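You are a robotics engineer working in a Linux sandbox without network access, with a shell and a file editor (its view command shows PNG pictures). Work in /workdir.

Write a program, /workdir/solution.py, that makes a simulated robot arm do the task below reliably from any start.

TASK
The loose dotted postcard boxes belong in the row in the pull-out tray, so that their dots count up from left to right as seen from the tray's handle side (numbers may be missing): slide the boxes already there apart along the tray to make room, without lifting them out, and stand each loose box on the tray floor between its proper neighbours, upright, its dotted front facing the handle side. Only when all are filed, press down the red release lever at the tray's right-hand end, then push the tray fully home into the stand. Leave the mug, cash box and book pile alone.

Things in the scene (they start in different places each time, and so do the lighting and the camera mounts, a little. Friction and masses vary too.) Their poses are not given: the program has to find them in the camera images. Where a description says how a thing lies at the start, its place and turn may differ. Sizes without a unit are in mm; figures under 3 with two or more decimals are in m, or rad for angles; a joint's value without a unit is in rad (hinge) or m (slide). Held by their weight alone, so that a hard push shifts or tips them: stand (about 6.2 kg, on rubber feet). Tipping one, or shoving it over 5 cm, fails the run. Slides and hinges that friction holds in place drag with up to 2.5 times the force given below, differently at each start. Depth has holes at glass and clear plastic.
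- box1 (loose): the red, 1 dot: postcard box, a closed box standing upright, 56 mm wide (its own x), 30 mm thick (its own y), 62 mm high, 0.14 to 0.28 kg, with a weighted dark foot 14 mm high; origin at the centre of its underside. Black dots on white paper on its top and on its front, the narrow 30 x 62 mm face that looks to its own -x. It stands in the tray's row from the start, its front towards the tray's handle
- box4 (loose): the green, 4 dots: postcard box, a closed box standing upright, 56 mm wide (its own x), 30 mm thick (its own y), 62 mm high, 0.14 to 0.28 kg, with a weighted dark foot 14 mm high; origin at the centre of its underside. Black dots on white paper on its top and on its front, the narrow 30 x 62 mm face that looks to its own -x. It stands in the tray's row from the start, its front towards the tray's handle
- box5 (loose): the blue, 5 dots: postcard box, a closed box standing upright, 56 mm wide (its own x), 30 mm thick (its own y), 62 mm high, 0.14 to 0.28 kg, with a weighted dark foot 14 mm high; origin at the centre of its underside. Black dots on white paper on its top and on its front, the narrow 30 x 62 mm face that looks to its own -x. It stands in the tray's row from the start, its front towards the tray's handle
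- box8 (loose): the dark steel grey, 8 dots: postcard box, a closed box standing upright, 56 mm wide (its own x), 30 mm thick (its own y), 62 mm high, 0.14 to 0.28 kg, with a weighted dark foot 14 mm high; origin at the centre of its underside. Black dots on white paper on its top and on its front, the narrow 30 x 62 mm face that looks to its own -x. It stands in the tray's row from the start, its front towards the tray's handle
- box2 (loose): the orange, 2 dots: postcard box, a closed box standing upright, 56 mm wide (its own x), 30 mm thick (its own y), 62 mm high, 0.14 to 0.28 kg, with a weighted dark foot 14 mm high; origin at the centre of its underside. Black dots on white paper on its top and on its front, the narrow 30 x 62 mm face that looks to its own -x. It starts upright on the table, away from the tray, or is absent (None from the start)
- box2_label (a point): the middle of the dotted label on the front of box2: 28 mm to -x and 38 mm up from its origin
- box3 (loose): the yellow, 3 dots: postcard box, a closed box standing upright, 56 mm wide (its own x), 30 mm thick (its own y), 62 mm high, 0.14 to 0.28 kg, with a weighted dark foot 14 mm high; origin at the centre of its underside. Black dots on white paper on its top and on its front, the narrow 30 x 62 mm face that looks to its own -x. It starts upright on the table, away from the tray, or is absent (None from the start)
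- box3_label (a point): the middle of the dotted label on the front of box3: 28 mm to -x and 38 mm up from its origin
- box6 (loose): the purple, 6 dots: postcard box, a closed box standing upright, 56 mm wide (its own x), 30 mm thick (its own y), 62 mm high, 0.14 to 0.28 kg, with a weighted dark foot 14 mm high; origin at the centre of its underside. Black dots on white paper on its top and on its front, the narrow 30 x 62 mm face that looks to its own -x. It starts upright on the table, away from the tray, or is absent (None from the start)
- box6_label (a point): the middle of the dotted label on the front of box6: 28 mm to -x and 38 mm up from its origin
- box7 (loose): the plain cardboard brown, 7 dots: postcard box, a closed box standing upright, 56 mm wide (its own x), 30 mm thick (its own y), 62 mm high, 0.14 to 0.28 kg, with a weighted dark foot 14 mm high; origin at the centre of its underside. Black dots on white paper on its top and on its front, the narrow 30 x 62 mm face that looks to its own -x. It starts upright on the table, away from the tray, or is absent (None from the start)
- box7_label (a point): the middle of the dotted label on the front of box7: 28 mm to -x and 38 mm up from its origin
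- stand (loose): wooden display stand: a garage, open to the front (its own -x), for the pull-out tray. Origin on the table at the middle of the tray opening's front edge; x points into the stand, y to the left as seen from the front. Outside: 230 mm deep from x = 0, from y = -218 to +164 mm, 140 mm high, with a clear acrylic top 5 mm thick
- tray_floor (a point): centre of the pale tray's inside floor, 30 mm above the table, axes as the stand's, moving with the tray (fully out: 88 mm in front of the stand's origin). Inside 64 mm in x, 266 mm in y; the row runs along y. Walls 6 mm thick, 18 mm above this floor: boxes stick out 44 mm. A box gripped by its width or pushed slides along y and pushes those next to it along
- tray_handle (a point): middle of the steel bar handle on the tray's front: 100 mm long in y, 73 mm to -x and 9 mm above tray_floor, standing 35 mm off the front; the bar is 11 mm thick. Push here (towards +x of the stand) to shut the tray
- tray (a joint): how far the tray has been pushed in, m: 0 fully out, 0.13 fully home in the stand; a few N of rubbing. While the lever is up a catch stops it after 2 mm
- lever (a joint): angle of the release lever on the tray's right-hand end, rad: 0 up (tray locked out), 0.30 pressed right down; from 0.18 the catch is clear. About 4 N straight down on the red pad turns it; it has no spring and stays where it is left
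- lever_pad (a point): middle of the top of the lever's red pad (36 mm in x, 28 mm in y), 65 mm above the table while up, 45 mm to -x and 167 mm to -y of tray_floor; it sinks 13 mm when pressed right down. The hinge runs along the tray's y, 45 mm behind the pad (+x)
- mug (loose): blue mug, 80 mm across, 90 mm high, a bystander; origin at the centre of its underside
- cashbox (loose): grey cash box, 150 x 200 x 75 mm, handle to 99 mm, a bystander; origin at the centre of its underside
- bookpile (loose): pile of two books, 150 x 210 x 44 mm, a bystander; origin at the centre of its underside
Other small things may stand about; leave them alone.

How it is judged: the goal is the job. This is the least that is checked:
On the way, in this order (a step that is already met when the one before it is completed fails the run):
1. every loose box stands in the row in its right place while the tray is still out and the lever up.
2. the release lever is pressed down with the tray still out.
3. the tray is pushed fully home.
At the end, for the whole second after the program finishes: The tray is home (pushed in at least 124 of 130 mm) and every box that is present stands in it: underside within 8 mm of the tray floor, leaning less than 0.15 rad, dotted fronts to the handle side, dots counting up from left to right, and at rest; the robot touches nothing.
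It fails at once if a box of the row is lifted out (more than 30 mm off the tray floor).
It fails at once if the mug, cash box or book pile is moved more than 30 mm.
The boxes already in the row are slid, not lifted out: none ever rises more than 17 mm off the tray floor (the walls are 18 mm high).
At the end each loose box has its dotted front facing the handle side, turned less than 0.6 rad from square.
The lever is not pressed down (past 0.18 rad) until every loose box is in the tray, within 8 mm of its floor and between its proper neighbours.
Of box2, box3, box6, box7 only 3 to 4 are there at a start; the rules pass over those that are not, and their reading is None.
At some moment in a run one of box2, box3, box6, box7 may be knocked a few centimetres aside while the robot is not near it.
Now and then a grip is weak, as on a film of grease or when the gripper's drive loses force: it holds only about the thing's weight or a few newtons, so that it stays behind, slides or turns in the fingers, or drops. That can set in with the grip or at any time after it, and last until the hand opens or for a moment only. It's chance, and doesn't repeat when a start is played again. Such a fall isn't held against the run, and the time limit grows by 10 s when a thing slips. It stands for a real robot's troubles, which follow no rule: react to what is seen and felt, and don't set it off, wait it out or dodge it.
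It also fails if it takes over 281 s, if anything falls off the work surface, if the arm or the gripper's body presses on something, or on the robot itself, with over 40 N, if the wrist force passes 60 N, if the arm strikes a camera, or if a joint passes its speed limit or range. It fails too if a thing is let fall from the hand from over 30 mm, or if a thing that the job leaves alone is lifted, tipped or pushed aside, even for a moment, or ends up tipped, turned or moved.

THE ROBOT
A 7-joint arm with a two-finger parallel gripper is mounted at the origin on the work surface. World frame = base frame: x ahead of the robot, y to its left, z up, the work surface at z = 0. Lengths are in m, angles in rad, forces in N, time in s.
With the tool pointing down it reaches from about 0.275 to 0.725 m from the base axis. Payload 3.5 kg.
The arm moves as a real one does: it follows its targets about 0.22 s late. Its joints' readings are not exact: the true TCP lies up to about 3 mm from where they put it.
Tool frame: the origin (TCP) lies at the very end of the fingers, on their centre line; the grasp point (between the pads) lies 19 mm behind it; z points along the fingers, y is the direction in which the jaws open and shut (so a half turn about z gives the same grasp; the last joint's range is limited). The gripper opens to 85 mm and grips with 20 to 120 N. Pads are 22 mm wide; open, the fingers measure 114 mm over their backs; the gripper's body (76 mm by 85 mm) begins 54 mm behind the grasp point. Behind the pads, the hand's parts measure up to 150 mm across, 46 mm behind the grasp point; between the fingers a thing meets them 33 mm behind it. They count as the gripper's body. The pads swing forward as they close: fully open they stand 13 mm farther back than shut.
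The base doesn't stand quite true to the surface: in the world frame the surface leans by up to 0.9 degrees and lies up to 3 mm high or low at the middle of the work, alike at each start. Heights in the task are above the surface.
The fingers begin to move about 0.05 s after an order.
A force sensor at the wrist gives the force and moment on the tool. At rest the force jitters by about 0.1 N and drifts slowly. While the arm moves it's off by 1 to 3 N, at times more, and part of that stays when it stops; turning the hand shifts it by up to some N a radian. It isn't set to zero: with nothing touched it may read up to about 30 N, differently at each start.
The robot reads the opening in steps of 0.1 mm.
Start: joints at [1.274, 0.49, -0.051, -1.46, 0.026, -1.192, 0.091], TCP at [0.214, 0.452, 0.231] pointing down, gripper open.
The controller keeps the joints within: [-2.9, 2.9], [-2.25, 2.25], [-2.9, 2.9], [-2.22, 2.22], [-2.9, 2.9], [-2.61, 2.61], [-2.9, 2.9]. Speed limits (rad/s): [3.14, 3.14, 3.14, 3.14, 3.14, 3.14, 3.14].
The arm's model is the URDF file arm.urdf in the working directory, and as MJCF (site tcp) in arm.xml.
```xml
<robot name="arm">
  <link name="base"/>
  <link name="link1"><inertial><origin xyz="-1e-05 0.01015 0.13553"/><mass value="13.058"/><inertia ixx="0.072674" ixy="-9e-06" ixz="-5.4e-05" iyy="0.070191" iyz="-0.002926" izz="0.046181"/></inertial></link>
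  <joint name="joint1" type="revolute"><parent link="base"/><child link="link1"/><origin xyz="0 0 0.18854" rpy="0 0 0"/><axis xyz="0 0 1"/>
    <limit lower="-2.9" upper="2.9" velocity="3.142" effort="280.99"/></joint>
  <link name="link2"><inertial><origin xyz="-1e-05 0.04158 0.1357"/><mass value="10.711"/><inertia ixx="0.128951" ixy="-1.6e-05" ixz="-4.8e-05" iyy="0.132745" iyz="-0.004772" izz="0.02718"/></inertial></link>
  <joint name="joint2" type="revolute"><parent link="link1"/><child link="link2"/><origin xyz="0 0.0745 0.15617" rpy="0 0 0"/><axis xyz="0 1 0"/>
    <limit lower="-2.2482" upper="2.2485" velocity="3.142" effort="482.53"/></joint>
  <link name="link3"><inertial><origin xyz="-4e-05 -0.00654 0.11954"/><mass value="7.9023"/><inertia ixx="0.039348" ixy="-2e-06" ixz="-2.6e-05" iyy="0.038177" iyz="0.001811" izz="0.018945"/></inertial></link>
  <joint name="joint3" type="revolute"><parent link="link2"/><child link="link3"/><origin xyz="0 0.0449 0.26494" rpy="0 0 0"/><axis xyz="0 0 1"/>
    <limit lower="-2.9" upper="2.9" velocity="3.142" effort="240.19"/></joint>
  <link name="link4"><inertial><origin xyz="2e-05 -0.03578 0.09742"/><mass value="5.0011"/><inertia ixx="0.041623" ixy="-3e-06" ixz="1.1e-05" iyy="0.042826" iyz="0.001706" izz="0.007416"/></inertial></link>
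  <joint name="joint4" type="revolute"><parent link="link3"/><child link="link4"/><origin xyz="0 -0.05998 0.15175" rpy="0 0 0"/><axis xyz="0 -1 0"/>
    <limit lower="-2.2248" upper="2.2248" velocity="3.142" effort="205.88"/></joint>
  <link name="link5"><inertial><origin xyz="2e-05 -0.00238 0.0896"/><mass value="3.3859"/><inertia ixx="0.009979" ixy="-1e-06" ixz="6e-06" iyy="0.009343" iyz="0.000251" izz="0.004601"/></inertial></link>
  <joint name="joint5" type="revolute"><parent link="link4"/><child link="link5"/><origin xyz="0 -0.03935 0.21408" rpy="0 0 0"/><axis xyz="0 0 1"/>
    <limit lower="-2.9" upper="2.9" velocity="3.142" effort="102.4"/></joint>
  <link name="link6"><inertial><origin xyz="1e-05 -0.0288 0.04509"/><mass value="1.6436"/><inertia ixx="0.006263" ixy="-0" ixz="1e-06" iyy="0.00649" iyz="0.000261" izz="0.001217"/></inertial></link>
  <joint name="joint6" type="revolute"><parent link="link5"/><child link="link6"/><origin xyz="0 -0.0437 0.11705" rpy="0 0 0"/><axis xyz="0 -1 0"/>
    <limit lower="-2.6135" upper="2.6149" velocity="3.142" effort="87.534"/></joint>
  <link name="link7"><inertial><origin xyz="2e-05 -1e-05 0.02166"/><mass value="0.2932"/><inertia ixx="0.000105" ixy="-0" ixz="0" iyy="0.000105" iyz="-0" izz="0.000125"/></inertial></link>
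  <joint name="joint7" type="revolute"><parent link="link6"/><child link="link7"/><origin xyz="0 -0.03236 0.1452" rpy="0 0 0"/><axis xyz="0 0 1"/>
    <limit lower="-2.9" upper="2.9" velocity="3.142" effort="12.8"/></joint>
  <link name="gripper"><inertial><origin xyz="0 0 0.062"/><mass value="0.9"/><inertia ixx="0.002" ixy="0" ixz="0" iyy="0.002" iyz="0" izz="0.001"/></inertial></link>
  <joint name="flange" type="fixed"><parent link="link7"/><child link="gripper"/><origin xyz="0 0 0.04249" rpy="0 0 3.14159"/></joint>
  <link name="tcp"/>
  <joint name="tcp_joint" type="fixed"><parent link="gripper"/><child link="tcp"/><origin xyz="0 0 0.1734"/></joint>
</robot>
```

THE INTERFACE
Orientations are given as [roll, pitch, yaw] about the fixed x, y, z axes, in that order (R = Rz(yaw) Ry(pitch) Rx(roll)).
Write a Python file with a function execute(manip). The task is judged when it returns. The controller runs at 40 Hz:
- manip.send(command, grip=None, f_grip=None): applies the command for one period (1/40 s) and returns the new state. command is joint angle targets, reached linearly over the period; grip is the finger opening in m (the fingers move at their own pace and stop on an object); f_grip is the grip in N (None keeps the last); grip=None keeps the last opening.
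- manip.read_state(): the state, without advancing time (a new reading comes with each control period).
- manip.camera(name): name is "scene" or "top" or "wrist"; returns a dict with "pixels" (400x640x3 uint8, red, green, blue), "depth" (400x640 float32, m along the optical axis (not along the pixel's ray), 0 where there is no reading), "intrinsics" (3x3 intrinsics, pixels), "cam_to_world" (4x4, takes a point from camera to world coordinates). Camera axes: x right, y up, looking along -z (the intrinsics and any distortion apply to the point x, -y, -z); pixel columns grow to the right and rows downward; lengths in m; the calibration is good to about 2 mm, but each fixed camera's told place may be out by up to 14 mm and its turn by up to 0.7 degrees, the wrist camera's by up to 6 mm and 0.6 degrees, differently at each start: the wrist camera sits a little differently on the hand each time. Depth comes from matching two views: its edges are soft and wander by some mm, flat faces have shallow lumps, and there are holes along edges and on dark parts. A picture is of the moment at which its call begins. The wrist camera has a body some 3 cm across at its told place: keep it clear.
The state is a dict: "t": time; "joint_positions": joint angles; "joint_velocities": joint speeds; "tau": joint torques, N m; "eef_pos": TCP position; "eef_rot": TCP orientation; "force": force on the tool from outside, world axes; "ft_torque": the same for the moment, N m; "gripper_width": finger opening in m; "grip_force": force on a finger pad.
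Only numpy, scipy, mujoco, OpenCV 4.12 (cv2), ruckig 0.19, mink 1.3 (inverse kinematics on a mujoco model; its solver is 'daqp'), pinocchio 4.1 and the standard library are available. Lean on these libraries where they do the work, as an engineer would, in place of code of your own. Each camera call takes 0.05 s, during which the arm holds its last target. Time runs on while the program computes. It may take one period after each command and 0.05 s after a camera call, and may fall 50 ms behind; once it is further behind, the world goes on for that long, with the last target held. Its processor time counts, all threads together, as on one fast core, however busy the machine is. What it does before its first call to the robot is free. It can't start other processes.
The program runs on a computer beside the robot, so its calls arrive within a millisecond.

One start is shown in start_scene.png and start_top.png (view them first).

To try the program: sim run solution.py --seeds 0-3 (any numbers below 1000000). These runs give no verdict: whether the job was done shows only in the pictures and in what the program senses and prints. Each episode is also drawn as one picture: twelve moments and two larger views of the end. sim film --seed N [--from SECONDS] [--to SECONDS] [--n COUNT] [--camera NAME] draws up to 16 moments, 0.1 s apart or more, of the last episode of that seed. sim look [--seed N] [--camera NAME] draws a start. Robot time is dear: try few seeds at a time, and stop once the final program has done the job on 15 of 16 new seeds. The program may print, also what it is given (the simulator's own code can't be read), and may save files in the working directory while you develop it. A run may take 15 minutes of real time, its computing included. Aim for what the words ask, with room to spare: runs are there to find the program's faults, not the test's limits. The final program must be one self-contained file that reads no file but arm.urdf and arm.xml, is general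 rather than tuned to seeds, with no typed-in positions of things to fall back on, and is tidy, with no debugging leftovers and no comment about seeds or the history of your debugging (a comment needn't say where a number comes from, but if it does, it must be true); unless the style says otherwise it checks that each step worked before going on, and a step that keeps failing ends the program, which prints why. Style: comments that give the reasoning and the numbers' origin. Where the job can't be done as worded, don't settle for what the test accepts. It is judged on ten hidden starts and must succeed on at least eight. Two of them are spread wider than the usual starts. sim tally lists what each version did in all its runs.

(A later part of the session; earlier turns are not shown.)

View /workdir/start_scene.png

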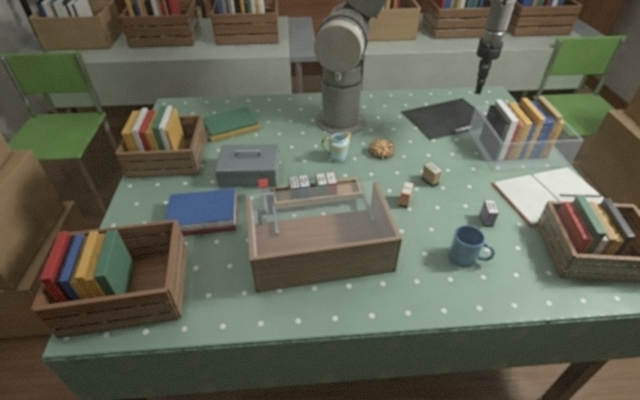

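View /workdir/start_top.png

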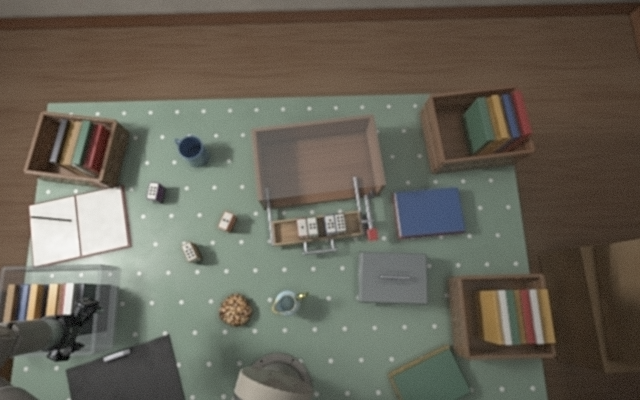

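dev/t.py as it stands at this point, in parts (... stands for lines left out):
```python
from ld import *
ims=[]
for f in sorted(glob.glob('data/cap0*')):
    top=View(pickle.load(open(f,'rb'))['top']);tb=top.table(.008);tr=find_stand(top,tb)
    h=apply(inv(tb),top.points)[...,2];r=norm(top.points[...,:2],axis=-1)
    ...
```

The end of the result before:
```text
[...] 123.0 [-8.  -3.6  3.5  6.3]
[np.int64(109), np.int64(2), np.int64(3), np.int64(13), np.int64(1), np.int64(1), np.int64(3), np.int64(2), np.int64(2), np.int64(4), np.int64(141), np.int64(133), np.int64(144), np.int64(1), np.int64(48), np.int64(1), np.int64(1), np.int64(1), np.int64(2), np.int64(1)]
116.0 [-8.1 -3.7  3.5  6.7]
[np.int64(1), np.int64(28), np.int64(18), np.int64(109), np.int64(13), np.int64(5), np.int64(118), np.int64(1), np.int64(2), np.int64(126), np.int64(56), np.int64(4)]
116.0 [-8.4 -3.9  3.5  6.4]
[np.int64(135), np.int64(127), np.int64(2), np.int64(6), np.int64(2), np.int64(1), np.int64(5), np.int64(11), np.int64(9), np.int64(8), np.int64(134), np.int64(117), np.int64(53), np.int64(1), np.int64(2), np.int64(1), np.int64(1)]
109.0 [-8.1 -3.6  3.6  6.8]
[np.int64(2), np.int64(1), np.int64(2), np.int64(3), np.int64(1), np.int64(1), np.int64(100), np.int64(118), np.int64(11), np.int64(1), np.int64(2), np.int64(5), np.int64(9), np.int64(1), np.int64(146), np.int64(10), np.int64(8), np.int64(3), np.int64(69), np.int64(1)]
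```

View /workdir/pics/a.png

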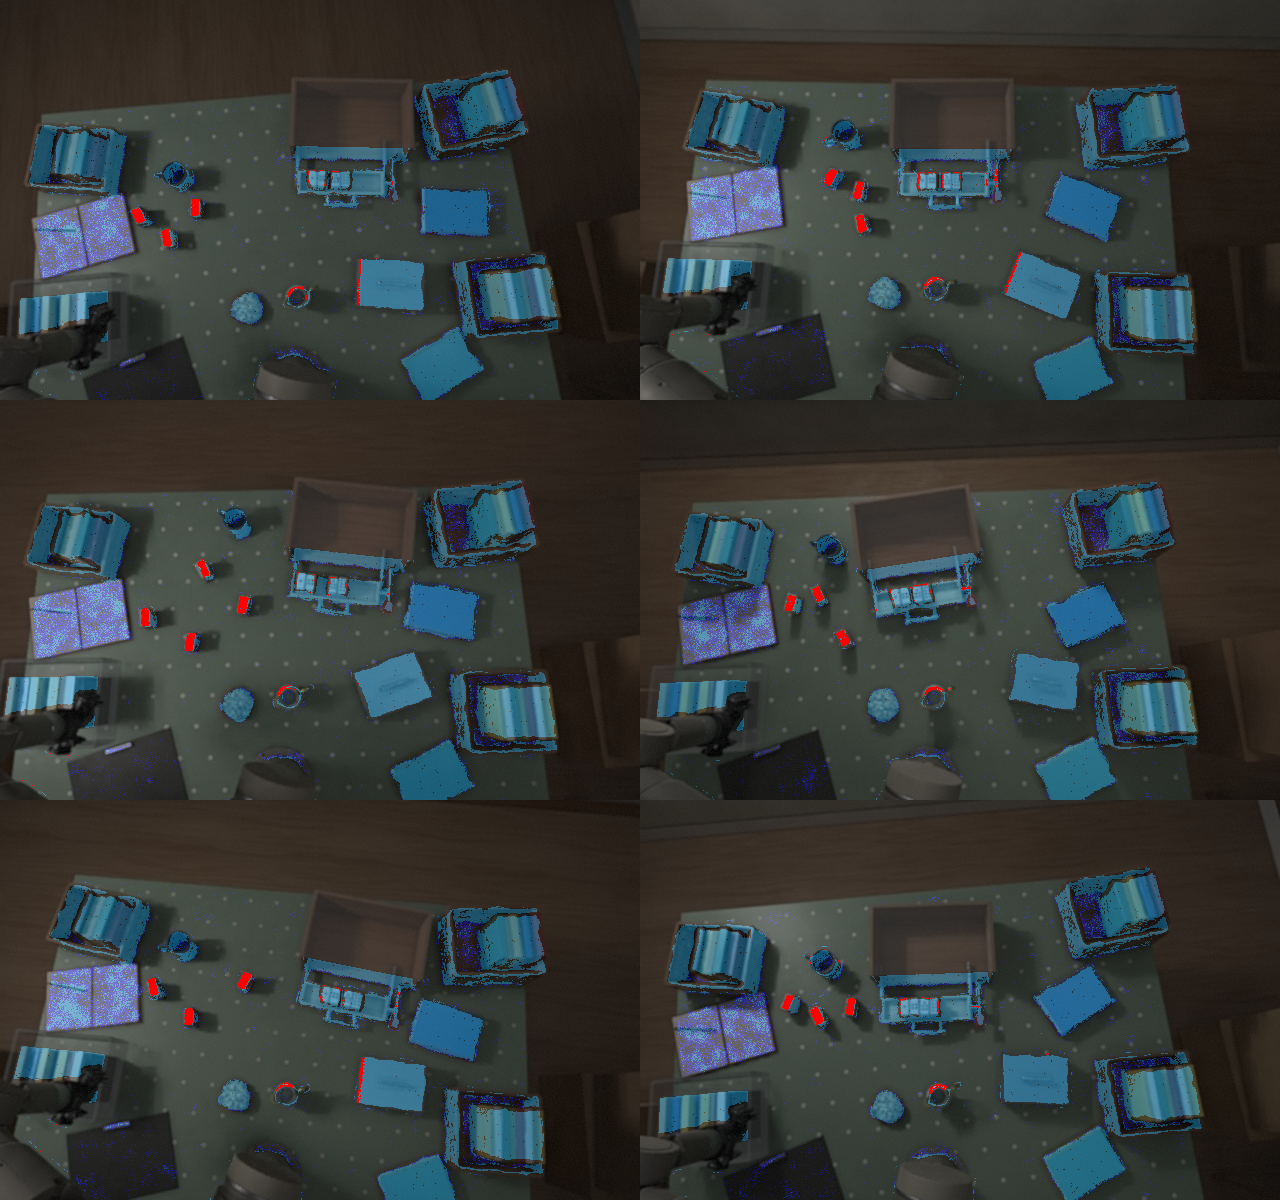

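```bash
cd /workdir; cat > dev/ed.py <<'E'
class Ed:
    def __init__(s,p='/workdir/solution.py'):s.p=p;s.s=open(p).read()
    def rep(s,a,b):
        assert s.s.count(a)==1,(s.s.count(a),a);s.s=s.s.replace(a,b)
    def span(s,a,b,new):
        assert s.s.count(a)==1,(s.s.count(a),a);i=s.s.index(a);j=s.s.index(b,i+1);s.s=s.s[:i]+new+s.s[j:]
    def save(s):open(s.p,'w').write(s.s)
E
cat > dev/e.py <<'E'
from ed import Ed
e=Ed()
e.span('    # A front label has the same dots but shorter paper','    return Box(number, T @ shift(z=-HALF[2])','''    # Glare or a finger can hide dots, and a front label has the same dots on shorter paper. So the
    # dots must be where this number has them, and the paper must end where a top label's does.
    astray = norm(apply(inv(T), dots)[:, None, :2] - dot_layout(number), axis=-1).min(1).max()
    strips = grid(np.outer((-1, 1), TOP_PAPER[0] / 2 + np.array([-0.002, 0.0012])).ravel(),
                  np.linspace(-0.009, 0.009, 13), [0.0])[:, :, 0]
    white = np.median(view.sample(view.whiteness, apply(T, strips)), axis=1)
    off_plane = np.abs(view.depth_error(apply(T, points[8:-8, 8:-8]))) > 0.008
    if score < 0.55 or astray > 0.0018 or not (white[1::2] < 0.92 * white[::2]).all() or off_plane.mean() > 0.1:
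        return None
''')
e.rep('eye[2] < 0.3 * norm(eye)','eye[2] < 0.25 * norm(eye)')
e.span('def find_spots(','# ---- The stand and the tray','''def track_load(view, mount, load):
    """Pose in the tool frame of a held box that was last at `load`, or None if it is not seen there.

    Between flat pads it can only slide along them and turn about their normal, and one line of
    depth down the middle of the hand shows all that. Unlike the label, depth has no glare.
    """
    col = int(project(view.K, mount, np.array([0, 0, -0.019]))[0])
    rows = np.arange(110.0, 372.0, 2)
    depth = np.median(view.depth[rows.astype(int), col - 8:col + 9], axis=1)
    eye, rays = mount[:3, 3], view.rays(np.full_like(rows, col), rows) @ view.T[:3, :3] @ mount[:3, :3].T

    def moved(x, z, angle):
        return shift(*load[:3, 3] + (x, 0, z)) @ turn("y", angle) @ shift(*-load[:3, 3]) @ load

    def score(T, shifts, tolerance):
        """For each shift of T: rays that end on the box, less twice those that pass through it."""
        start = ((eye - T[:3, 3] - shifts) @ T[:3, :3])[:, None]
        way = rays @ T[:3, :3]
        a, b = (-HALF - start) / way, (HALF - start) / way
        enter, leave = np.minimum(a, b).max(-1), np.maximum(a, b).min(-1)
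        error = np.where(enter < leave - 0.004, depth - enter, -1.0)    # grazing rays have soft depth
        return (np.abs(error) < tolerance).sum(1) - 2 * (error > tolerance).sum(1), (enter < leave - 0.004).sum(1)

    def refined(x):
        points = eye + rays * depth[:, None]
        points = points[np.abs(block_distance(apply(inv(moved(*x)), points), -HALF, HALF)) < 0.003]
        scale = np.array([0.001, 0.001, 0.03])
        return moved(*least_squares(
            lambda v: np.r_[block_distance(apply(inv(moved(*v)), points), -HALF, HALF) / 5e-4, (v - x) / scale],
            x, loss="soft_l1", x_scale=scale, max_nfev=6).x)

    def agrees(T):
        points, hits = score(T, np.zeros((1, 3)), 0.003)
        return points[0] > max(20, 0.7 * hits[0])

    T = refined(np.zeros(3))
    if agrees(T):
        return T
    shifts = grid(np.arange(-0.021, 0.022, 0.003), [0.0], np.arange(-0.009, 0.037, 0.003)).reshape(-1, 3)
    trials = []
    for angle in np.radians(range(-45, 46, 5)):
        merit = score(moved(0, 0, angle), shifts, 0.003)[0] - 300 * norm(shifts, axis=1) - 8 * abs(angle)
        trials.append((merit.max(), *shifts[merit.argmax(), ::2], angle))
    T = refined(np.array(max(trials)[1:]))
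    return T if agrees(T) else None


def find_spots(view, table, tray):
    """Places in a top camera picture where a box may be: first white paper at a box's height, then
    lone things of about its size. Each comes with whether it shows paper."""
    local = apply(inv(table), view.points)
    height, radius = local[..., 2], norm(view.points[..., :2], axis=-1)
    away = block_distance(apply(inv(tray), view.points), (-0.085, -0.19, -1), STAND_HIGH) > 0.005
    raised = view.valid & away & (height > 0.016)
    cloth = np.median(view.whiteness[view.valid & (np.abs(height) < 0.008)])
    paper = (raised & (np.abs(height - BOX[2]) < 0.013)
             & (view.whiteness > 1.1 * cloth) & (view.whiteness > 0.7 * view.brightness))
    # Closing fills the dots in; opening takes out the thin bright rims of other things.
    paper = cv2.morphologyEx(paper.astype(np.uint8), cv2.MORPH_CLOSE, np.ones((3, 3), np.uint8))
    paper = cv2.morphologyEx(paper, cv2.MORPH_OPEN, np.ones((5, 5), np.uint8))
    spots = []
    for mask, smallest, largest in ((paper, 0.0004, 0.01), (raised.astype(np.uint8), 0.001, 0.0065)):
        count, parts = cv2.connectedComponents(mask)
        for blob in (parts == k for k in np.nonzero(np.bincount(parts.ravel()) > 20)[0][1:]):
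            area = blob.sum() * (view.depth[blob].mean() / view.K[0, 0]) ** 2
            if (smallest < area < largest and 0.28 < radius[blob].mean() < 0.8
                    and np.percentile(height[blob], 90) < BOX[2] + 0.015
                    and (mask is paper or not paper[blob].any())):
                spots.append((view.points[blob].mean(0), mask is paper))
    return spots


''')
e.rep("count, parts = cv2.connectedComponents(mask)\n        for blob","parts = cv2.connectedComponents(mask)[1]\n        for blob")
e.span('    shared = set(ROW_NUMBERS)','    fit = least_squares(misfit, np.zeros(6), x_scale=0.005)','''    pairs = [(i, j, n) for i, j in combinations(range(len(views)), 2)
             for n in ROW_NUMBERS if n in labels[i] and n in labels[j]]
    if len({pair[:2] for pair in pairs}) < 3 or len(pairs) < 5:
        raise Setback("too few of the row's boxes were read to calibrate the camera")

    def misfit(x):
        cameras = [v.T @ shift(*x[:3]) @ twist(x[3:]) for v in views]
        apart = np.array([apply(cameras[i], labels[i][n]) - apply(cameras[j], labels[j][n]) for i, j, n in pairs])
        ups = np.array([T[:3, :3] @ normal for T, normal in zip(cameras, normals)])
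        # Each term is scaled by its expected error; the last keeps what the views cannot tell as told.
        return np.r_[apart.ravel() / 5e-4, (ups - ups.mean(0)).ravel() / 1e-3, x / np.repeat([0.004, 0.007], 3)]

''')
e.rep('from itertools import product','from itertools import combinations, product')
# arm
e.span('    def joint_rate(','    def move(self','''    def follow(self, knots, q):
        """Joint angles at each of a chain of poses, starting from q, or None if one is out of reach."""
        chain = [q]
        for T in knots:
            chain.append(self.ik(T, chain[-1]))
            if chain[-1] is None:
                return None
        return np.array(chain)

''')
e.rep('''        rate = self.joint_rate(knots)
''','''        chain = self.follow(knots, self.q)
        if chain is None:
            raise Setback("a move would leave the arm's reach")
        rate = max(len(knots) * np.abs(np.diff(chain, axis=0)).max(), 1e-6)    # of the fastest joint, per whole way
''')
e.rep('give=(), watch=None, settle=True):','give=(), rest=None, watch=None, settle=True):')
e.rep('''        watch: called five''','''        rest:  the force reading that counts as none; by default the present one.
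        watch: called five''')
e.rep('rest, yielded = self.force(), np.zeros(3)','rest, yielded = self.force() if rest is None else rest, np.zeros(3)')
e.rep('''        self.held_width = width
''','''        self.held_width = width
        self.check_grip()

    def check_grip(self):
        if self.state["grip_force"] < GRIP_FORCE / 2:
            raise Setback(f"the grip is weak ({self.state['grip_force']:.0f} N)")
''')
# survey
e.span('        # Half a turn about the tool','        view = View(shots[1]','''        # Half a turn about the tool's axis shows where the camera sits; the view between, its turn.
        # Each try is from a little higher, so that glare falls elsewhere.
        shots, higher = [], shift(z=0.02 * (self.surveys % 3))
        self.surveys += 1
        for T in (rough @ shift(z=0.19) @ down(np.pi / 2), self.row_viewpoint(),
                  rough @ shift(z=0.19) @ down(-np.pi / 2)):
            arm.move(arm.pulled_in(higher @ T))
            shots.append(self.manip.camera("wrist"))
        self.correction = calibrate(shots)
        self.mount = told @ self.correction
''')
e.rep("        self.correction = np.eye(4)\n","        self.surveys = 0\n        self.correction = np.eye(4)\n")
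e.span('        cloud = top.points[top.solid()]','        cloud = cloud[block_distance(apply(inv(rough)','''        height = cv2.medianBlur(apply(inv(table), top.points)[..., 2].astype(np.float32), 5)
        radius = norm(top.points[..., :2], axis=-1)
        # Lower is depth noise; higher, or nearer the base, is the arm.
        cloud = top.points[top.solid() & (height > 0.009) & (height < 0.21) & (radius > 0.15) & (radius < 1.0)]
''')
e.span('    def find_loose(','        loose = sorted(','''    def find_loose(self, spots):
        """Visit the top camera's spots until four loose boxes are known or no spot is left."""
        for inward, (place, shows_paper) in product((0.16, 0.03), spots):
            place = apply(self.top_to_world, place)
            known = any(norm((box.T[:3, 3] - place)[:2]) < 0.025 for box in self.boxes.values())
            # The slanting first look also shows narrow faces; the second has any glare elsewhere.
            if len(self.boxes.keys() - ROW_NUMBERS) < len(LOOSE_NUMBERS) and not known and (shows_paper or inward < 0.1):
                self.look_from(place, -inward * place[:2] / norm(place[:2]))
''')
e.span('    def in_sight(','    def survey(','''    def look_from(self, place, offset):
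        """Look at a place with the camera this far to the side of it. Returns the numbers read."""
        arm, obstacles, options = self.arm, self.obstacles(), []
        for yaw, height in product(np.radians(range(0, 360, 15)), (0.33, 0.39)):
            T = shift(*(place[:2] + offset), height) @ down(yaw) @ shift(*-self.mount[:3, 3])
            col, row, _ = project(self.K, T @ self.mount, place)
            # The part of the picture above the fingers, less a margin.
            off_centre = max(abs(col - 320) / 230, abs(row - 145) / 90)
            if off_centre < 1:
                effort = norm(T[:3, 3] - arm.T[:3, 3]) + 0.15 * abs(heading(T) - heading(arm.T))
                options.append((effort + 2 * height + 0.3 * off_centre, T))
        for _, T in sorted(options, key=lambda option: option[0]):
            if hand_clearance(T, OPEN, obstacles) > 0.025 and arm.reaches(T) and self.route(T):
                self.travel(T)
                return self.look()
        return set()

''')
e.rep('product((0.14, 0.11), (-1, 1))','product((0.16, 0.13), (-1, 1))')
e.span('    def travel(self','    def back_off','''    def route(self, goal):
        """Poses to pass on the way to one in the open: none if straight is clear, else over the top."""
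        arm, obstacles = self.arm, self.obstacles(self.held)
        opening = arm.state["gripper_width"]
        margin = min(0.012, *(hand_clearance(T, opening, obstacles, self.load) - 0.002 for T in (arm.T, goal)))
        for height in (0.0, goal[2, 3], 0.19, 0.24):
            route = [arm.pulled_in(shift(z=height - T[2, 3]) @ T) for T in (arm.T, goal) if T[2, 3] < height - 0.005]
            route.append(goal)
            knots = [T for a, b in zip([arm.T] + route, route) for T in straight(a, b)[1]]
            if (all(hand_clearance(T, opening, obstacles, self.load) > margin for T in knots)
                    and arm.follow(knots, arm.q) is not None):
                return route
        return None

    def travel(self, goal, speed=FAST, watch=None):
        route = self.route(goal)
        if route is None:
            raise Setback("there is no clear way for the hand")
        for T in route:
            self.arm.move(T, speed, watch=watch, settle=T is goal)

''')
e.span('    def free_hand(','    # ---- Handling a box','''    def free_hand(self):
        """After a setback: set down whatever is still held, and get clear."""
        arm = self.arm
        arm.held_width = None
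        arm.halt()
        if self.held:
            self.row_fresh &= norm(arm.T[:2, 3] - self.tray[:2, 3]) > 0.25
            self.boxes[self.held].T = arm.T @ self.load
        if self.held and arm.state["gripper_width"] > 0.01:
            height = self.load_height()
            if self.held in LOOSE_NUMBERS and height > (0.025 if self.row_fresh else 0.008):
                arm.held_width = arm.state["gripper_width"]
                arm.move(arm.pulled_in(shift(z=max(0.0, 0.14 - arm.T[2, 3])) @ arm.T), NEAR, bump=25)
                self.set_down_at(self.free_place(self.held, self.load, [np.eye(4)]))
            elif height > 0.003:
                arm.move(shift(z=-height) @ arm.T, SLOW, touch=5)
        self.back_off()

''')
e.span('    def hover_over(','        box = self.boxes[number]\n        if not box.front_known or','''    def hover_over(self, number, side):
        """Look again from just above a standing box, which must be where it was."""
        before = self.boxes[number]
        hover = self.top_grasp(before, side) @ shift(z=-HOVER - 0.025 * self.on_table(before))
        before.seen = False
        for aside in (0.0, -0.05, 0.04):    # glare moves with the camera
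            self.travel(self.arm.pulled_in(hover @ shift(aside, 0, -abs(aside) / 2)))
            if number in self.look():
                break
        else:
            raise Setback(f"box {number} is not where it was")
''')
e.span('    def see_load(','    def file(self','''    def see_load(self):
        """Measure how the box sits in the hand. False if it is not seen there."""
        load = track_load(self.picture(), self.mount, self.load)
        if load is not None:
            self.load = load
        return load is not None

    def check_hold(self, sag=0.008, tilt=0.1):
        """The box must still be about where a grasp from above took it."""
        if not self.see_load():
            raise Setback(f"box {self.held} is not seen in the hand")
        top = apply(self.load, np.array([0, 0, HALF[2]]))
        if top[2] > sag - GRIP_DEPTH or abs(top[0]) > 0.008 or self.load[2, 2] > -np.cos(tilt):
            raise Setback(f"box {self.held} has shifted in the fingers")

    def load_height(self):
        """How far the held box is seen to be above the tray's floor or, outside the tray, the table."""
        self.see_load()
        T = inv(self.tray) @ self.arm.T @ self.load
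        return T[2, 3] - np.abs(T[2, :3]) @ HALF + (0.0 if (np.abs(T[:2, 3]) < INSIDE).all() else FLOOR)

    def lower_onto(self, place):
        """Lower the held box to a pose on a surface, slowing down until the surface is felt."""
        arm, goal, rest = self.arm, place @ inv(self.load), self.arm.force()
        for height, speed, touch in ((0.026, NEAR, 7), (0.003, SLOW, 6), (-0.004, CREEP, 4)):
            if arm.move(shift(*height * self.table[:3, 2]) @ goal, speed, touch=touch, rest=rest,
                        give=self.tray[:3, :2].T, settle=speed == CREEP):
                break

''')
e.span('        arm.move(grasp @ shift(z=-0.015), NEAR)','        box.T = slot\n','''        arm.move(grasp @ shift(z=-0.012), NEAR)
        arm.check_grip()
        self.check_hold()
        above = slot @ shift(z=HOVER)
        arm.move(arm.pulled_in(shift(z=above[2, 3] - box.T[2, 3]) @ grasp), CARRY, settle=False)
        self.travel(above @ inv(self.load), CARRY, watch=lambda: self.check_hold(sag=0.012, tilt=0.2))
        self.row_fresh = False
        self.check_hold(sag=0.025, tilt=0.2)    # this near, the slot is the safest place for a slipping box
        arm.move(above @ inv(self.load), NEAR, settle=False)
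        self.lower_onto(slot)
        if self.load_height() > 0.006:
            raise Setback(f"box {number} did not get down to the tray's floor")
''')
e.rep("self.arm.move(self.arm.T @ shift(z=-0.001), SLOW)","self.arm.move(self.arm.T @ shift(z=-0.001), SLOW, settle=False)")
e.rep("    def set_down_anywhere(","    def set_down_at(")
e.rep("self.set_down_anywhere(place)","self.set_down_at(place)")
e.rep('''touch=max(24 + (arm.force() - rest) @ forward, 3), bump=35,
                        give=[self.tray[:3, 2]]):''','''touch=22, bump=35, rest=rest, give=[self.tray[:3, 2]],
                        settle=speed == CREEP):''')
e.save()
E
python3 dev/e.py; cat > dev/t.py <<'E'
from ld import *
import time
for f in sorted(glob.glob('data/cap0*')):
    top=View(pickle.load(open(f,'rb'))['top']);tb=top.table(.008);tr=find_stand(top,tb);print([((p*1000).astype(int).tolist(),b) for p,b in find_spots(top,tb,tr)])
for name in (20704593,20668794):
  r=load(name)
  for c in r['shots'][1:]:
    v=View(c,r['C']);w=c['state']['gripper_width']
    if w>.06:print('%.1f'%c['t'],sorted(find_boxes(v)),end='; ');continue
    o=[]
    for L0 in (np.eye(4),shift(.006,0,-.005)@turn('y',.3)):
        t0=time.process_time();L=track_load(v,r['mount'],L0@inv(shift(z=.031-.034)@down(np.pi/2)));dt=time.process_time()-t0
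        o+=[None] if L is None else [apply(L,np.array([0,0,.031]))*1000,round(np.degrees(L[0,2]),1),round(dt,3)]
    print('\n   held %.1f'%c['t'],*o,sorted(find_boxes(v)),end=' ')
trace(load(20704593),150,174,10)
E
python3 dev/t.py
```

```text
[([568, 264, 71], True), ([558, 442, 69], True), ([480, 354, 71], True), ([680, 323, 60], False)]
[([594, 304, 57], True), ([554, 209, 60], True), ([445, 195, 61], True)]
[([664, 231, 56], True), ([544, 107, 59], True), ([511, 407, 59], True), ([433, 268, 58], True), ([337, -369, 79], True)]
[([576, 344, 51], True), ([549, 432, 51], True), ([432, 261, 52], True)]
[([591, 136, 44], True), ([546, 425, 42], True), ([460, 298, 43], True), ([265, -257, 64], True), ([696, 364, 27], False)]
[([589, 408, 47], True), ([551, 213, 50], True), ([535, 319, 48], True), ([702, 290, 38], False)]
0.1 [3]; 3.1 [1, 4, 5, 8]; 5.2 [1, 4, 5, 8]; 7.3 [1, 4, 5, 8]; 7.7 [1, 4, 5, 8]; 10.3 [2, 3]; 12.3 [2, 6]; 14.2 [2, 3, 6]; 16.2 []; 20.5 [4, 5, 8]; 23.4 []; 26.9 []; 29.6 []; 33.6 [1, 4, 5, 8]; 
   held 38.0 None None [1, 4] 
   held 38.3 None None [1, 4] 
   held 38.7 [ -0.4   0.  -33.7] -0.9 0.003 [ -0.3   0.  -33.7] -0.7 0.127 [1, 4] 
   held 39.0 [ -0.2   0.  -33.6] -0.3 0.008 [ -0.3   0.  -33.6] -0.5 0.127 [1, 4] 
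   held 39.4 [ -0.7   0.  -33.6] -1.2 0.007 [ -0.8   0.  -33.6] -1.4 0.126 [1, 4] 
   held 39.8 [ -0.3   0.  -33.5] -0.6 0.008 [ -0.4   0.  -33.5] -0.7 0.126 [1, 4] 
   held 40.1 [ -0.3   0.  -33.6] -0.7 0.003 [ -0.5   0.  -33.6] -0.9 0.125 [1, 4] 
   held 40.5 [ -0.4   0.  -33.6] -0.8 0.008 [ -0.5   0.  -33.6] -0.9 0.129 [4] 
   held 40.8 [ -0.5   0.  -33.6] -0.8 0.004 [ -0.6   0.  -33.6] -0.9 0.062 [4] 
   held 41.2 [ -0.2   0.  -33.6] -0.7 0.004 [ -0.4   0.  -33.6] -0.8 0.061 [4] 44.8 [1, 4, 5, 8]; 46.9 [2]; 
   held 51.1 [ -0.3   0.  -33.6] -0.3 0.004 [ -0.3   0.  -33.6] -0.4 0.061 [2] 
   held 54.2 [ -0.2   0.  -33.6] -0.1 0.003 [ -0.3   0.  -33.6] -0.2 0.06 [1, 2] 
   held 59.4 None None [1, 2] 62.9 [1, 2, 4, 5, 8]; 65.5 [3]; 
   held 69.7 [  0.5   0.  -33.5] 0.1 0.004 [  0.5   0.  -33.5] -0.2 0.064 [3] 
   held 73.0 [  0.5   0.  -33.5] -0.2 0.004 [  0.5   0.  -33.5] -0.1 0.066 [3, 4, 5, 8] 
   held 78.0 None None [3, 4, 5] 81.5 [1, 2, 3, 4, 5, 8]; 84.0 [3, 4, 5, 8]; 
   held 88.3 None [ 29.8   0.  -33.6] 0.3 0.063 [3, 4, 5] 
   held 88.7 None None [3, 4, 5] 
   held 89.1 None None [3, 4, 5] 
   held 89.4 None None [3, 4, 5] 
   held 89.8 None None [3, 4, 5] 
   held 90.2 None None [3, 4, 5] 94.1 [1, 2, 3, 4, 5, 8]; 96.5 []; 98.8 [6]; 101.1 [6]; 103.2 [6]; 104.8 [6]; 126.9 [1, 6]; 128.5 [6]; 130.5 [6]; 132.3 [6]; 
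   held 136.5 [ -0.    0.  -33.5] 0.1 0.003 [ -0.2   0.  -33.4] -0.2 0.061 [6] 
   held 140.6 [ -0.2   0.  -33.5] -0.2 0.004 [ -0.2   0.  -33.5] -0.2 0.061 [6, 8] 
   held 145.2 None None [6, 8] 148.6 [1, 2, 3, 4, 5, 6, 8]; 159.8 [1, 2, 3, 4, 5, 6, 8]; 159.8 [1, 2, 3, 4, 5, 6, 8]; 175.1 []; 0.1 [3]; 3.6 [1, 4, 5, 8]; 5.7 [1, 4, 5, 8]; 7.8 [1, 4, 5, 8]; 8.2 [1, 4, 5, 8]; 11.1 [3, 6, 7]; 13.0 [3, 7]; 16.2 [8]; 20.9 [3, 6]; 27.2 []; 30.6 []; 33.3 [1, 4, 5, 8]; 
   held 37.7 [  0.2   0.  -33.3] -0.6 0.004 [ -0.    0.  -33.3] -1.5 0.059 [4, 5, 8] 
   held 38.0 None None [4, 5, 8] 
   held 38.4 None None [4, 5, 8] 
   held 38.7 None None [4, 5, 8] 
   held 39.1 None None [4, 5, 8] 
   held 39.4 None None [4, 5, 8] 43.0 [1, 4, 5, 8]; 45.9 [3]; 
   held 50.1 [ -0.2   0.  -33.2] -0.1 0.003 [ -0.3   0.  -33.2] -0.2 0.06 [] 
   held 50.7 [  0.    0.  -33.2] 0.3 0.003 [ -0.1   0.  -33.2] 0.1 0.059 [] 64.5 [3]; 66.0 [3]; 
   held 70.3 [ -0.    0.  -33.1] 0.4 0.003 [ -0.    0.  -33.1] 0.4 0.058 [3] 
   held 70.8 [ -0.2   0.  -33.1] 0.2 0.003 [ -0.2   0.  -33.1] 0.1 0.058 [3] 83.2 [3]; 86.5 [1, 4, 5, 8]; 
   held 90.8 None None [5, 8] 
   held 91.2 None None [5, 8] 
   held 91.5 [ -0.2   0.  -33.3] -0.7 0.008 [ -0.    0.  -33.3] -0.2 0.092 [5, 8] 
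   held 91.9 [  0.1   0.  -33.3] 0.0 0.008 [  0.2   0.  -33.3] 0.1 0.096 [5, 8] 
   held 92.2 [ -0.2   0.  -33.3] -0.3 0.007 [ -0.4   0.  -33.3] -0.6 0.095 [5, 8] 
   held 92.6 [ -0.1   0.  -33.3] -0.2 0.008 [ -0.2   0.  -33.2] -0.4 0.113 [5, 8] 
   held 92.9 [  0.    0.  -33.3] -0.1 0.008 [ -0.2   0.  -33.3] -0.4 0.093 [5, 8] 
   held 93.3 [ -0.1   0.  -33.3] -0.1 0.008 [ -0.3   0.  -33.3] -0.3 0.101 [5] 
   held 93.6 [ -0.1   0.  -33.3] -0.2 0.008 [ -0.2   0.  -33.3] -0.5 0.105 [5] 97.5 [1, 4, 5, 8]; 99.9 [5, 8]; 
   held 104.1 [  0.1   0.  -33. ] 0.0 0.003 [  0.2   0.  -33. ] 0.2 0.059 [8] 
   held 104.4 [  6.2   0.  -31.6] -0.1 0.059 [  6.4   0.  -31.9] 0.4 0.057 [8] 
   held 104.8 [ 10.7   0.  -32.6] 0.1 0.06 [ 10.6   0.  -32.6] -0.3 0.058 [8] 108.8 [1, 4, 5, 8]; 111.2 [5, 8]; 
   held 115.5 [ -0.4   0.  -33.3] -0.1 0.003 [ -0.4   0.  -33.3] -0.2 0.058 [8] 
   held 115.9 [ -0.5   0.  -33.2] -0.2 0.003 [ -0.5   0.  -33.2] -0.2 0.058 [8] 
   held 116.2 [ -0.4   0.  -33.2] -0.2 0.004 [ -0.5   0.  -33.2] -0.3 0.057 [8] 119.8 [1, 4, 5, 8]; 123.3 [6]; 
   held 127.8 [  0.4   0.  -33.1] 0.6 0.003 [  0.5   0.  -33.1] 0.8 0.057 [] 
   held 128.3 [  0.5   0.  -33.3] 0.6 0.003 [  0.5   0.  -33.2] 0.7 0.058 [] 
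   held 131.3 [  0.5   0.  -33.2] 0.7 0.003 [  0.6   0.  -33.2] 0.8 0.059 [6] 
   held 132.3 [  0.3   0.  -33.2] 0.1 0.003 [  0.3   0.  -33.2] 0.1 0.058 [6] 
   held 133.2 [  0.5   0.  -33.2] 0.5 0.003 [  0.5   0.  -33.2] 0.5 0.059 [6] 
   held 134.0 [  0.3   0.  -33.2] 0.4 0.003 [  0.4   0.  -33.2] 0.4 0.059 [6] 
   held 134.9 [  0.3   0.  -33.2] 0.3 0.003 [  0.3   0.  -33.1] 0.3 0.059 [6] 150.11 cmd [ -50.8 -156.8  108.3] at [ -56.4 -126.6  117.9] F [0. 0. 0.] w 0.0 g 0 dq 290.5 v 1.543
150.36 cmd [ -49. -167.  105.] at [ -51.7 -157.2  107.2] F [-0.1 -0.7 -1.3] w 0.0 g 0 dq 96.4 v 0.706
150.61 cmd [ -49. -167.  105.] at [ -50.  -165.2  104.8] F [-0.3 -0.4 -0.3] w 0.0 g 0 dq 12.2 v 0.107
150.86 cmd [ -49. -167.  105.] at [ -48.9 -166.2  105. ] F [-0.7 -0.1  0.1] w 0.0 g 0 dq 1.2 v 0.011
151.11 cmd [ -49. -167.  105.] at [ -48.8 -166.5  104.9] F [-0.8 -0.3  0. ] w 0.0 g 0 dq 0.9 v 0.002
151.36 cmd [ -49.  -167.    99.7] at [ -48.9 -166.7  104.9] F [-0.8 -0.2  0. ] w 0.0 g 0 dq 12.1 v 0.006
151.61 cmd [ -49.  -167.    84.7] at [ -48.3 -167.1   96.6] F [-1.1  0.3  0.3] w 0.0 g 0 dq 26.2 v 0.118
151.86 cmd [ -49.  -167.    69.7] at [ -48.9 -167.    81.7] F [-0.9 -0.  -0. ] w 0.0 g 0 dq 26.9 v 0.132
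152.11 cmd [ -49.  -167.    54.7] at [ -48.9 -166.9   66.8] F [-0.4 -0.7  0.2] w 0.0 g 0 dq 26.3 v 0.130
152.36 cmd [ -49. -167.   43.] at [ -48.9 -166.9   51.9] F [-0.5 -0.3 -0.6] w 0.0 g 0 dq 18.9 v 0.120
152.61 cmd [ -49. -167.   43.] at [ -49.1 -167.    44.1] F [-0.7 -0.4 -0.2] w 0.0 g 0 dq 2.7 v 0.024
152.86 cmd [ -49. -167.   43.] at [ -48.9 -167.1   43.4] F [-0.5 -0.2 -0.3] w 0.0 g 0 dq 0.5 v 0.004
153.11 cmd [ -49.  -167.    40.6] at [ -48.9 -167.1   42.5] F [-0.6  0.2 -0.4] w 0.0 g 0 dq 3.5 v 0.015
153.36 cmd [ -49.  -167.    38.1] at [ -49.  -167.    40.1] F [-0.4  0.1 -0. ] w 0.0 g 0 dq 4.1 v 0.020
153.61 cmd [ -49.  -167.    35.6] at [ -49.  -167.    37.6] F [-0.7 -0.3  0.2] w 0.0 g 0 dq 4.2 v 0.021
153.86 cmd [ -49.  -167.    33.1] at [ -49.  -167.    35.1] F [-1.  -0.1  0.3] w 0.0 g 0 dq 4.2 v 0.020
154.11 cmd [ -49.  -167.    30.6] at [ -49.  -167.    32.6] F [-0.7 -0.5  0.2] w 0.0 g 0 dq 4.2 v 0.021
154.36 cmd [ -49.  -167.    28.1] at [ -48.8 -167.1   30.9] F [-2.2  1.6  8.4] w -0.0 g 4 dq 5.3 v 0.022
154.61 cmd [ -49.  -167.    25.6] at [ -48.8 -167.1   28.4] F [-2.2  1.5  8.3] w -0.0 g 4 dq 5.2 v 0.020
154.86 cmd [ -49.  -167.    23.1] at [ -48.8 -167.1   25.9] F [-2.7  1.7  8.4] w -0.0 g 4 dq 5.2 v 0.020
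155.11 cmd [ -49.  -167.    20.6] at [ -48.8 -167.1   23.4] F [-2.4  1.5  8.4] w -0.0 g 4 dq 5.1 v 0.020
155.36 cmd [ -49.  -167.    18.1] at [ -48.8 -167.1   20.8] F [-2.1  1.4  7.8] w -0.0 g 4 dq 5.1 v 0.020
155.61 cmd [ -49.  -167.    15.6] at [ -48.6 -167.2   18.7] F [-2.9  2.6 12.8] w -0.0 g 6 dq 5.3 v 0.014
155.86 cmd [ -48.1 -167.3   18.4] at [ -47.6 -167.3   18.2] F [-2.   4.4 19.3] w -0.0 g 9 dq 1.4 v 0.002
156.11 cmd [ -48.1 -167.3   18.4] at [ -47.6 -167.3   18.2] F [-2.1  4.1 19.2] w -0.0 g 9 dq 1.5 v 0.001
156.36 cmd [ -48.2 -167.2   36.7] at [ -48.6 -166.9   19.1] F [ 1.3 -0.6  1. ] w 0.0 g 0 dq 34.4 v 0.113
156.61 cmd [ -48.2 -167.2   62.3] at [ -48.5 -166.9   42.2] F [-1.  -0.   0.7] w 0.0 g 0 dq 40.9 v 0.225
156.86 cmd [ -48.3 -167.3   67.9] at [ -48.  -167.6   60.9] F [-0.1 -0.5  0.4] w 0.0 g 0 dq 16.5 v 0.068
157.11 cmd [ -48.7 -167.5  101.9] at [ -49.4 -167.3   75.4] F [-0.4 -0.4  0.4] w 0.0 g 0 dq 55.5 v 0.255
157.36 cmd [ -48.8 -167.3  107.9] at [ -47.5 -167.9  103.3] F [-0.3 -0.9  0.3] w 2.4 g 0 dq 13.9 v 0.111
157.61 cmd [ -51.7 -150.4  113.1] at [ -48.3 -165.3  108.1] F [-0.3 -0.5  0.2] w 39.5 g 0 dq 134.0 v 0.421
157.86 cmd [ -58.5 -110.7  125.4] at [ -52.8 -142.2  115.9] F [-1.1 -1.3 -0.2] w 75.7 g 0 dq 300.7 v 1.328
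158.11 cmd [-65.6 -69.1 138.2] at [ -58.9 -103.   128.7] F [-0.8 -0.9 -0.3] w 85.0 g 0 dq 338.0 v 1.616
158.36 cmd [-72.7 -27.6 151.1] at [-65.6 -61.8 141.8] F [ 0.5  1.  -0.2] w 85.0 g 0 dq 346.1 v 1.671
158.61 cmd [-79.2  10.4 162.9] at [-72.1 -20.4 154.8] F [-1.2  0.7 -0.4] w 85.0 g 0 dq 315.1 v 1.634
158.86 cmd [-81.4  23.1 166.8] at [-77.7  12.4 165.2] F [-0.4  0.9 -0.3] w 85.0 g 0 dq 119.6 v 0.841
159.11 cmd [-81.4  23.1 166.8] at [-79.8  21.9 168. ] F [ 0.2 -0.1  0.3] w 85.0 g 0 dq 15.8 v 0.139
159.36 cmd [-81.4  23.1 166.8] at [-81.1  22.5 167.3] F [-0.6 -0.5 -0. ] w 85.0 g 0 dq 1.6 v 0.015
159.61 cmd [-81.4  23.1 166.8] at [-81.3  22.7 167.2] F [-0.8 -0.   0.2] w 85.0 g 0 dq 0.7 v 0.002
160.02 cmd [-82.4  21.3 162.8] at [-81.5  22.8 167.1] F [-0.4 -0.3  0.1] w 72.8 g 0 dq 11.6 v 0.005
160.27 cmd [-91.1   4.6 127.6] at [-83.6  18.1 155.2] F [-0.9  0.3  0.5] w 35.7 g 0 dq 76.8 v 0.327
160.52 cmd [-93.9  -0.9 116. ] at [-92.8   2.9 124.5] F [-0.4 -1.   0.1] w 0.1 g 0 dq 28.0 v 0.215
160.77 cmd [-93.9  -0.9 116. ] at [-93.3  -0.4 117.5] F [-0.8 -0.   0.2] w 0.0 g 0 dq 3.6 v 0.031
161.02 cmd [-93.9  -0.9 116. ] at [-93.7  -0.7 116.4] F [-0.6 -0.   0.4] w 0.0 g 0 dq 0.6 v 0.004
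161.27 cmd [-93.7  -0.8  97.9] at [-93.3  -0.8 114.8] F [-0.8 -0.3  0.9] w 0.0 g 0 dq 40.6 v 0.101
161.52 cmd [-93.2  -0.4  48.7] at [-93.   -0.6  86.1] F [-1.3 -0.7  0.8] w 0.0 g 0 dq 89.9 v 0.413
161.77 cmd [-92.9  -0.2  26. ] at [-93.8  -0.1  42. ] F [-0.8 -0.8 -2. ] w 0.0 g 0 dq 41.2 v 0.302
162.02 cmd [-92.9  -0.2  26. ] at [-92.7  -0.1  28. ] F [-0.6 -0.1  0.3] w 0.0 g 0 dq 5.4 v 0.045
162.27 cmd [-92.9  -0.2  26. ] at [-92.5  -0.   26.6] F [-0.6 -0.2 -0.1] w 0.0 g 0 dq 1.2 v 0.006
162.52 cmd [-92.9  -0.2  24.7] at [-92.7  -0.   26.1] F [-0.5 -0.1  0.2] w 0.0 g 0 dq 3.1 v 0.002
162.77 cmd [-92.7  -0.1  10.2] at [-92.4   0.   21. ] F [-0.2 -0.6  0.6] w 0.0 g 0 dq 23.4 v 0.100
163.02 cmd [-92.6  -0.   -3.5] at [-92.7   0.2   6.9] F [-0.1  0.1  0.6] w 0.0 g 0 dq 23.5 v 0.127
163.27 cmd [-92.6  -0.   -4. ] at [-92.9   0.2  -2.8] F [-0.6 -0.3 -0.1] w 0.0 g 0 dq 3.9 v 0.032
163.52 cmd [-92.6  -0.   -4. ] at [-92.4  -0.1  -3.6] F [-0.7 -0.3  0.3] w 0.0 g 0 dq 0.8 v 0.003
163.77 cmd [-90.6   0.   -4. ] at [-92.5  -0.1  -3.9] F [-0.5 -0.3  0.3] w 0.0 g 0 dq 3.1 v 0.005
164.02 cmd [-87.6   0.   -4.1] at [-91.4  -0.1  -4.5] F [-0.6 -0.3  0.4] w 0.0 g 0 dq 6.1 v 0.032
164.27 cmd [-84.6   0.   -4.2] at [-87.4  -0.   -4.2] F [-0.9 -0.2  0.2] w 0.0 g 0 dq 4.6 v 0.022
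164.52 cmd [-81.6   0.   -4.3] at [-84.6  -0.1  -4.3] F [-2.   0.   0.8] w -0.0 g 1 dq 4.6 v 0.025
164.77 cmd [-79.3   0.   -4.3] at [-81.3  -0.   -4.4] F [-2.6 -0.4  0.9] w -0.0 g 1 dq 3.2 v 0.020
165.02 cmd [-79.3  -0.   -4.3] at [-79.7  -0.   -4.4] F [-2.5 -0.2  0.3] w 0.0 g 1 dq 0.5 v 0.002
165.27 cmd [-71.1  -0.   -4.6] at [-77.8  -0.   -4.4] F [-3.5 -0.4  0.7] w 0.0 g 1 dq 9.0 v 0.037
165.52 cmd [-61.1  -0.   -4.8] at [-69.   -0.1  -4.6] F [-2.4 -1.   0.9] w 0.0 g 1 dq 11.1 v 0.053
165.77 cmd [-51.2  -0.   -5.1] at [-59.2  -0.1  -4.8] F [-2.7 -1.1  1.2] w 0.0 g 1 dq 11.6 v 0.056
166.02 cmd [-41.2  -0.   -5.4] at [-49.3  -0.   -5.2] F [-3.  -1.7  1.8] w 0.0 g 1 dq 11.8 v 0.057
166.27 cmd [-31.2  -0.   -5.7] at [-39.4  -0.   -5.5] F [-2.6 -0.2  1.4] w 0.0 g 1 dq 12.0 v 0.057
166.52 cmd [-21.2  -0.   -6. ] at [-29.4  -0.1  -5.8] F [-2.7  0.2  1.5] w 0.0 g 1 dq 12.1 v 0.059
166.77 cmd [-11.2  -0.   -6.3] at [-19.4  -0.1  -6.1] F [-2.5 -1.   2.1] w 0.0 g 1 dq 12.2 v 0.060
167.02 cmd [-1.2 -0.  -6.5] at [-9.4 -0.1 -6.4] F [-2.4 -0.4  2.2] w 0.0 g 1 dq 12.4 v 0.060
167.27 cmd [ 8.8 -0.  -6.8] at [ 0.6 -0.1 -6.7] F [-3.  -0.5  1.5] w 0.0 g 1 dq 12.5 v 0.061
167.52 cmd [18.8 -0.  -7.1] at [10.6 -0.1 -6.9] F [-2.6 -0.7  1.6] w 0.0 g 1 dq 12.6 v 0.061
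167.77 cmd [28.8 -0.  -7.4] at [20.6 -0.1 -7.2] F [-2.7 -1.   1.9] w 0.0 g 1 dq 12.7 v 0.062
168.02 cmd [36.1 -0.  -7.6] at [30.6 -0.  -7.5] F [-2.5 -0.4  0.8] w 0.0 g 1 dq 8.6 v 0.060
168.27 cmd [36.1 -0.  -7.6] at [35.3 -0.  -7.7] F [-2.1 -0.9  1.1] w 0.0 g 1 dq 1.2 v 0.011
168.52 cmd [36.9  0.  -7.6] at [35.9 -0.  -7.7] F [-2.7 -0.8  0.4] w 0.0 g 1 dq 2.1 v 0.005
168.77 cmd [38.4  0.  -7.6] at [37.2 -0.  -7.7] F [-2.4 -0.9  0.1] w 0.0 g 1 dq 3.0 v 0.014
169.02 cmd [39.9  0.  -7.6] at [38.8 -0.  -7.7] F [-2.8 -0.9 -0.5] w 0.0 g 1 dq 3.1 v 0.015
169.27 cmd [41.4  0.  -7.7] at [40.4 -0.  -7.6] F [-2.5 -0.9 -0.6] w 0.0 g 1 dq 3.2 v 0.016
169.52 cmd [42.9  0.  -7.7] at [41.8 -0.  -7.7] F [-2.5 -0.8 -0.9] w 0.0 g 1 dq 3.1 v 0.016
169.77 cmd [44.4  0.  -7.7] at [43.2 -0.  -7.7] F [-2.5 -0.3 -0.4] w 0.0 g 1 dq 3.1 v 0.016
170.02 cmd [45.9  0.  -7.7] at [44.  -0.1 -7.8] F [-6.9 -0.3  3.7] w 0.0 g 3 dq 3.7 v 0.010
170.27 cmd [47.4  0.  -7.7] at [44.2 -0.1 -8.3] F [-11.6  -0.3   6.5] w 0.0 g 5 dq 4.8 v 0.011
170.52 cmd [48.9  0.  -7.6] at [44.3 -0.1 -8.6] F [-16.3  -0.1   8.1] w 0.0 g 7 dq 6.0 v 0.009
170.77 cmd [50.4  0.  -7.3] at [44.5 -0.2 -9. ] F [-20.7   0.3  11.7] w 0.0 g 9 dq 7.2 v 0.014
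171.02 cmd [44.6 -0.2 -9.2] at [44.6 -0.2 -9.2] F [-25.8   0.9  15.3] w 0.0 g 11 dq 0.7 v 0.013
171.27 cmd [44.6 -0.2 -9.2] at [44.4 -0.1 -9.2] F [-15.6  -1.3   9. ] w 0.0 g 6 dq 3.2 v 0.006
171.52 cmd [40.8 -0.2 -9.2] at [44.4 -0.1 -9.4] F [-10.6  -1.5   5.6] w 0.0 g 4 dq 16.3 v 0.008
171.77 cmd [29.6 -0.2 -9.2] at [ 37.8   0.1 -10.1] F [-1.  -0.6 -0. ] w 0.0 g 0 dq 31.1 v 0.208
172.02 cmd [29.6 -0.2 -9.2] at [31.1  0.1 -9.1] F [-0.9 -0.4  0.4] w 0.0 g 0 dq 4.5 v 0.029
172.27 cmd [29.6 -0.2 -9.2] at [29.9 -0.3 -9.3] F [-0.7 -0.1 -0. ] w 0.0 g 0 dq 0.9 v 0.005
172.52 cmd [29.  -0.2 -6.7] at [29.7 -0.5 -9.2] F [-0.3 -0.1  0.1] w 0.0 g 0 dq 5.7 v 0.002
172.77 cmd [22.2 -0.2 20.2] at [26.9  0.3 -0.7] F [-0.9 -0.5 -0.7] w 0.0 g 0 dq 44.4 v 0.194
173.02 cmd [18.7 -0.2 34.4] at [22.1 -0.3 25.8] F [-0.9 -0.4  0.5] w 0.0 g 0 dq 19.5 v 0.177
173.27 cmd [18.5 -0.3 52.6] at [18.4 -0.4 34.4] F [-0.5 -1.  -0.3] w 0.0 g 0 dq 37.7 v 0.102
173.52 cmd [ 17.9  -0.7 101.2] at [16.8 -0.7 64. ] F [-0.8 -1.  -1. ] w 0.0 g 0 dq 82.2 v 0.399
173.77 cmd [ 17.7  -0.7 109.9] at [ 18.2  -1.2 102.5] F [-0.2 -0.7  1.2] w 0.0 g 0 dq 22.1 v 0.169
```

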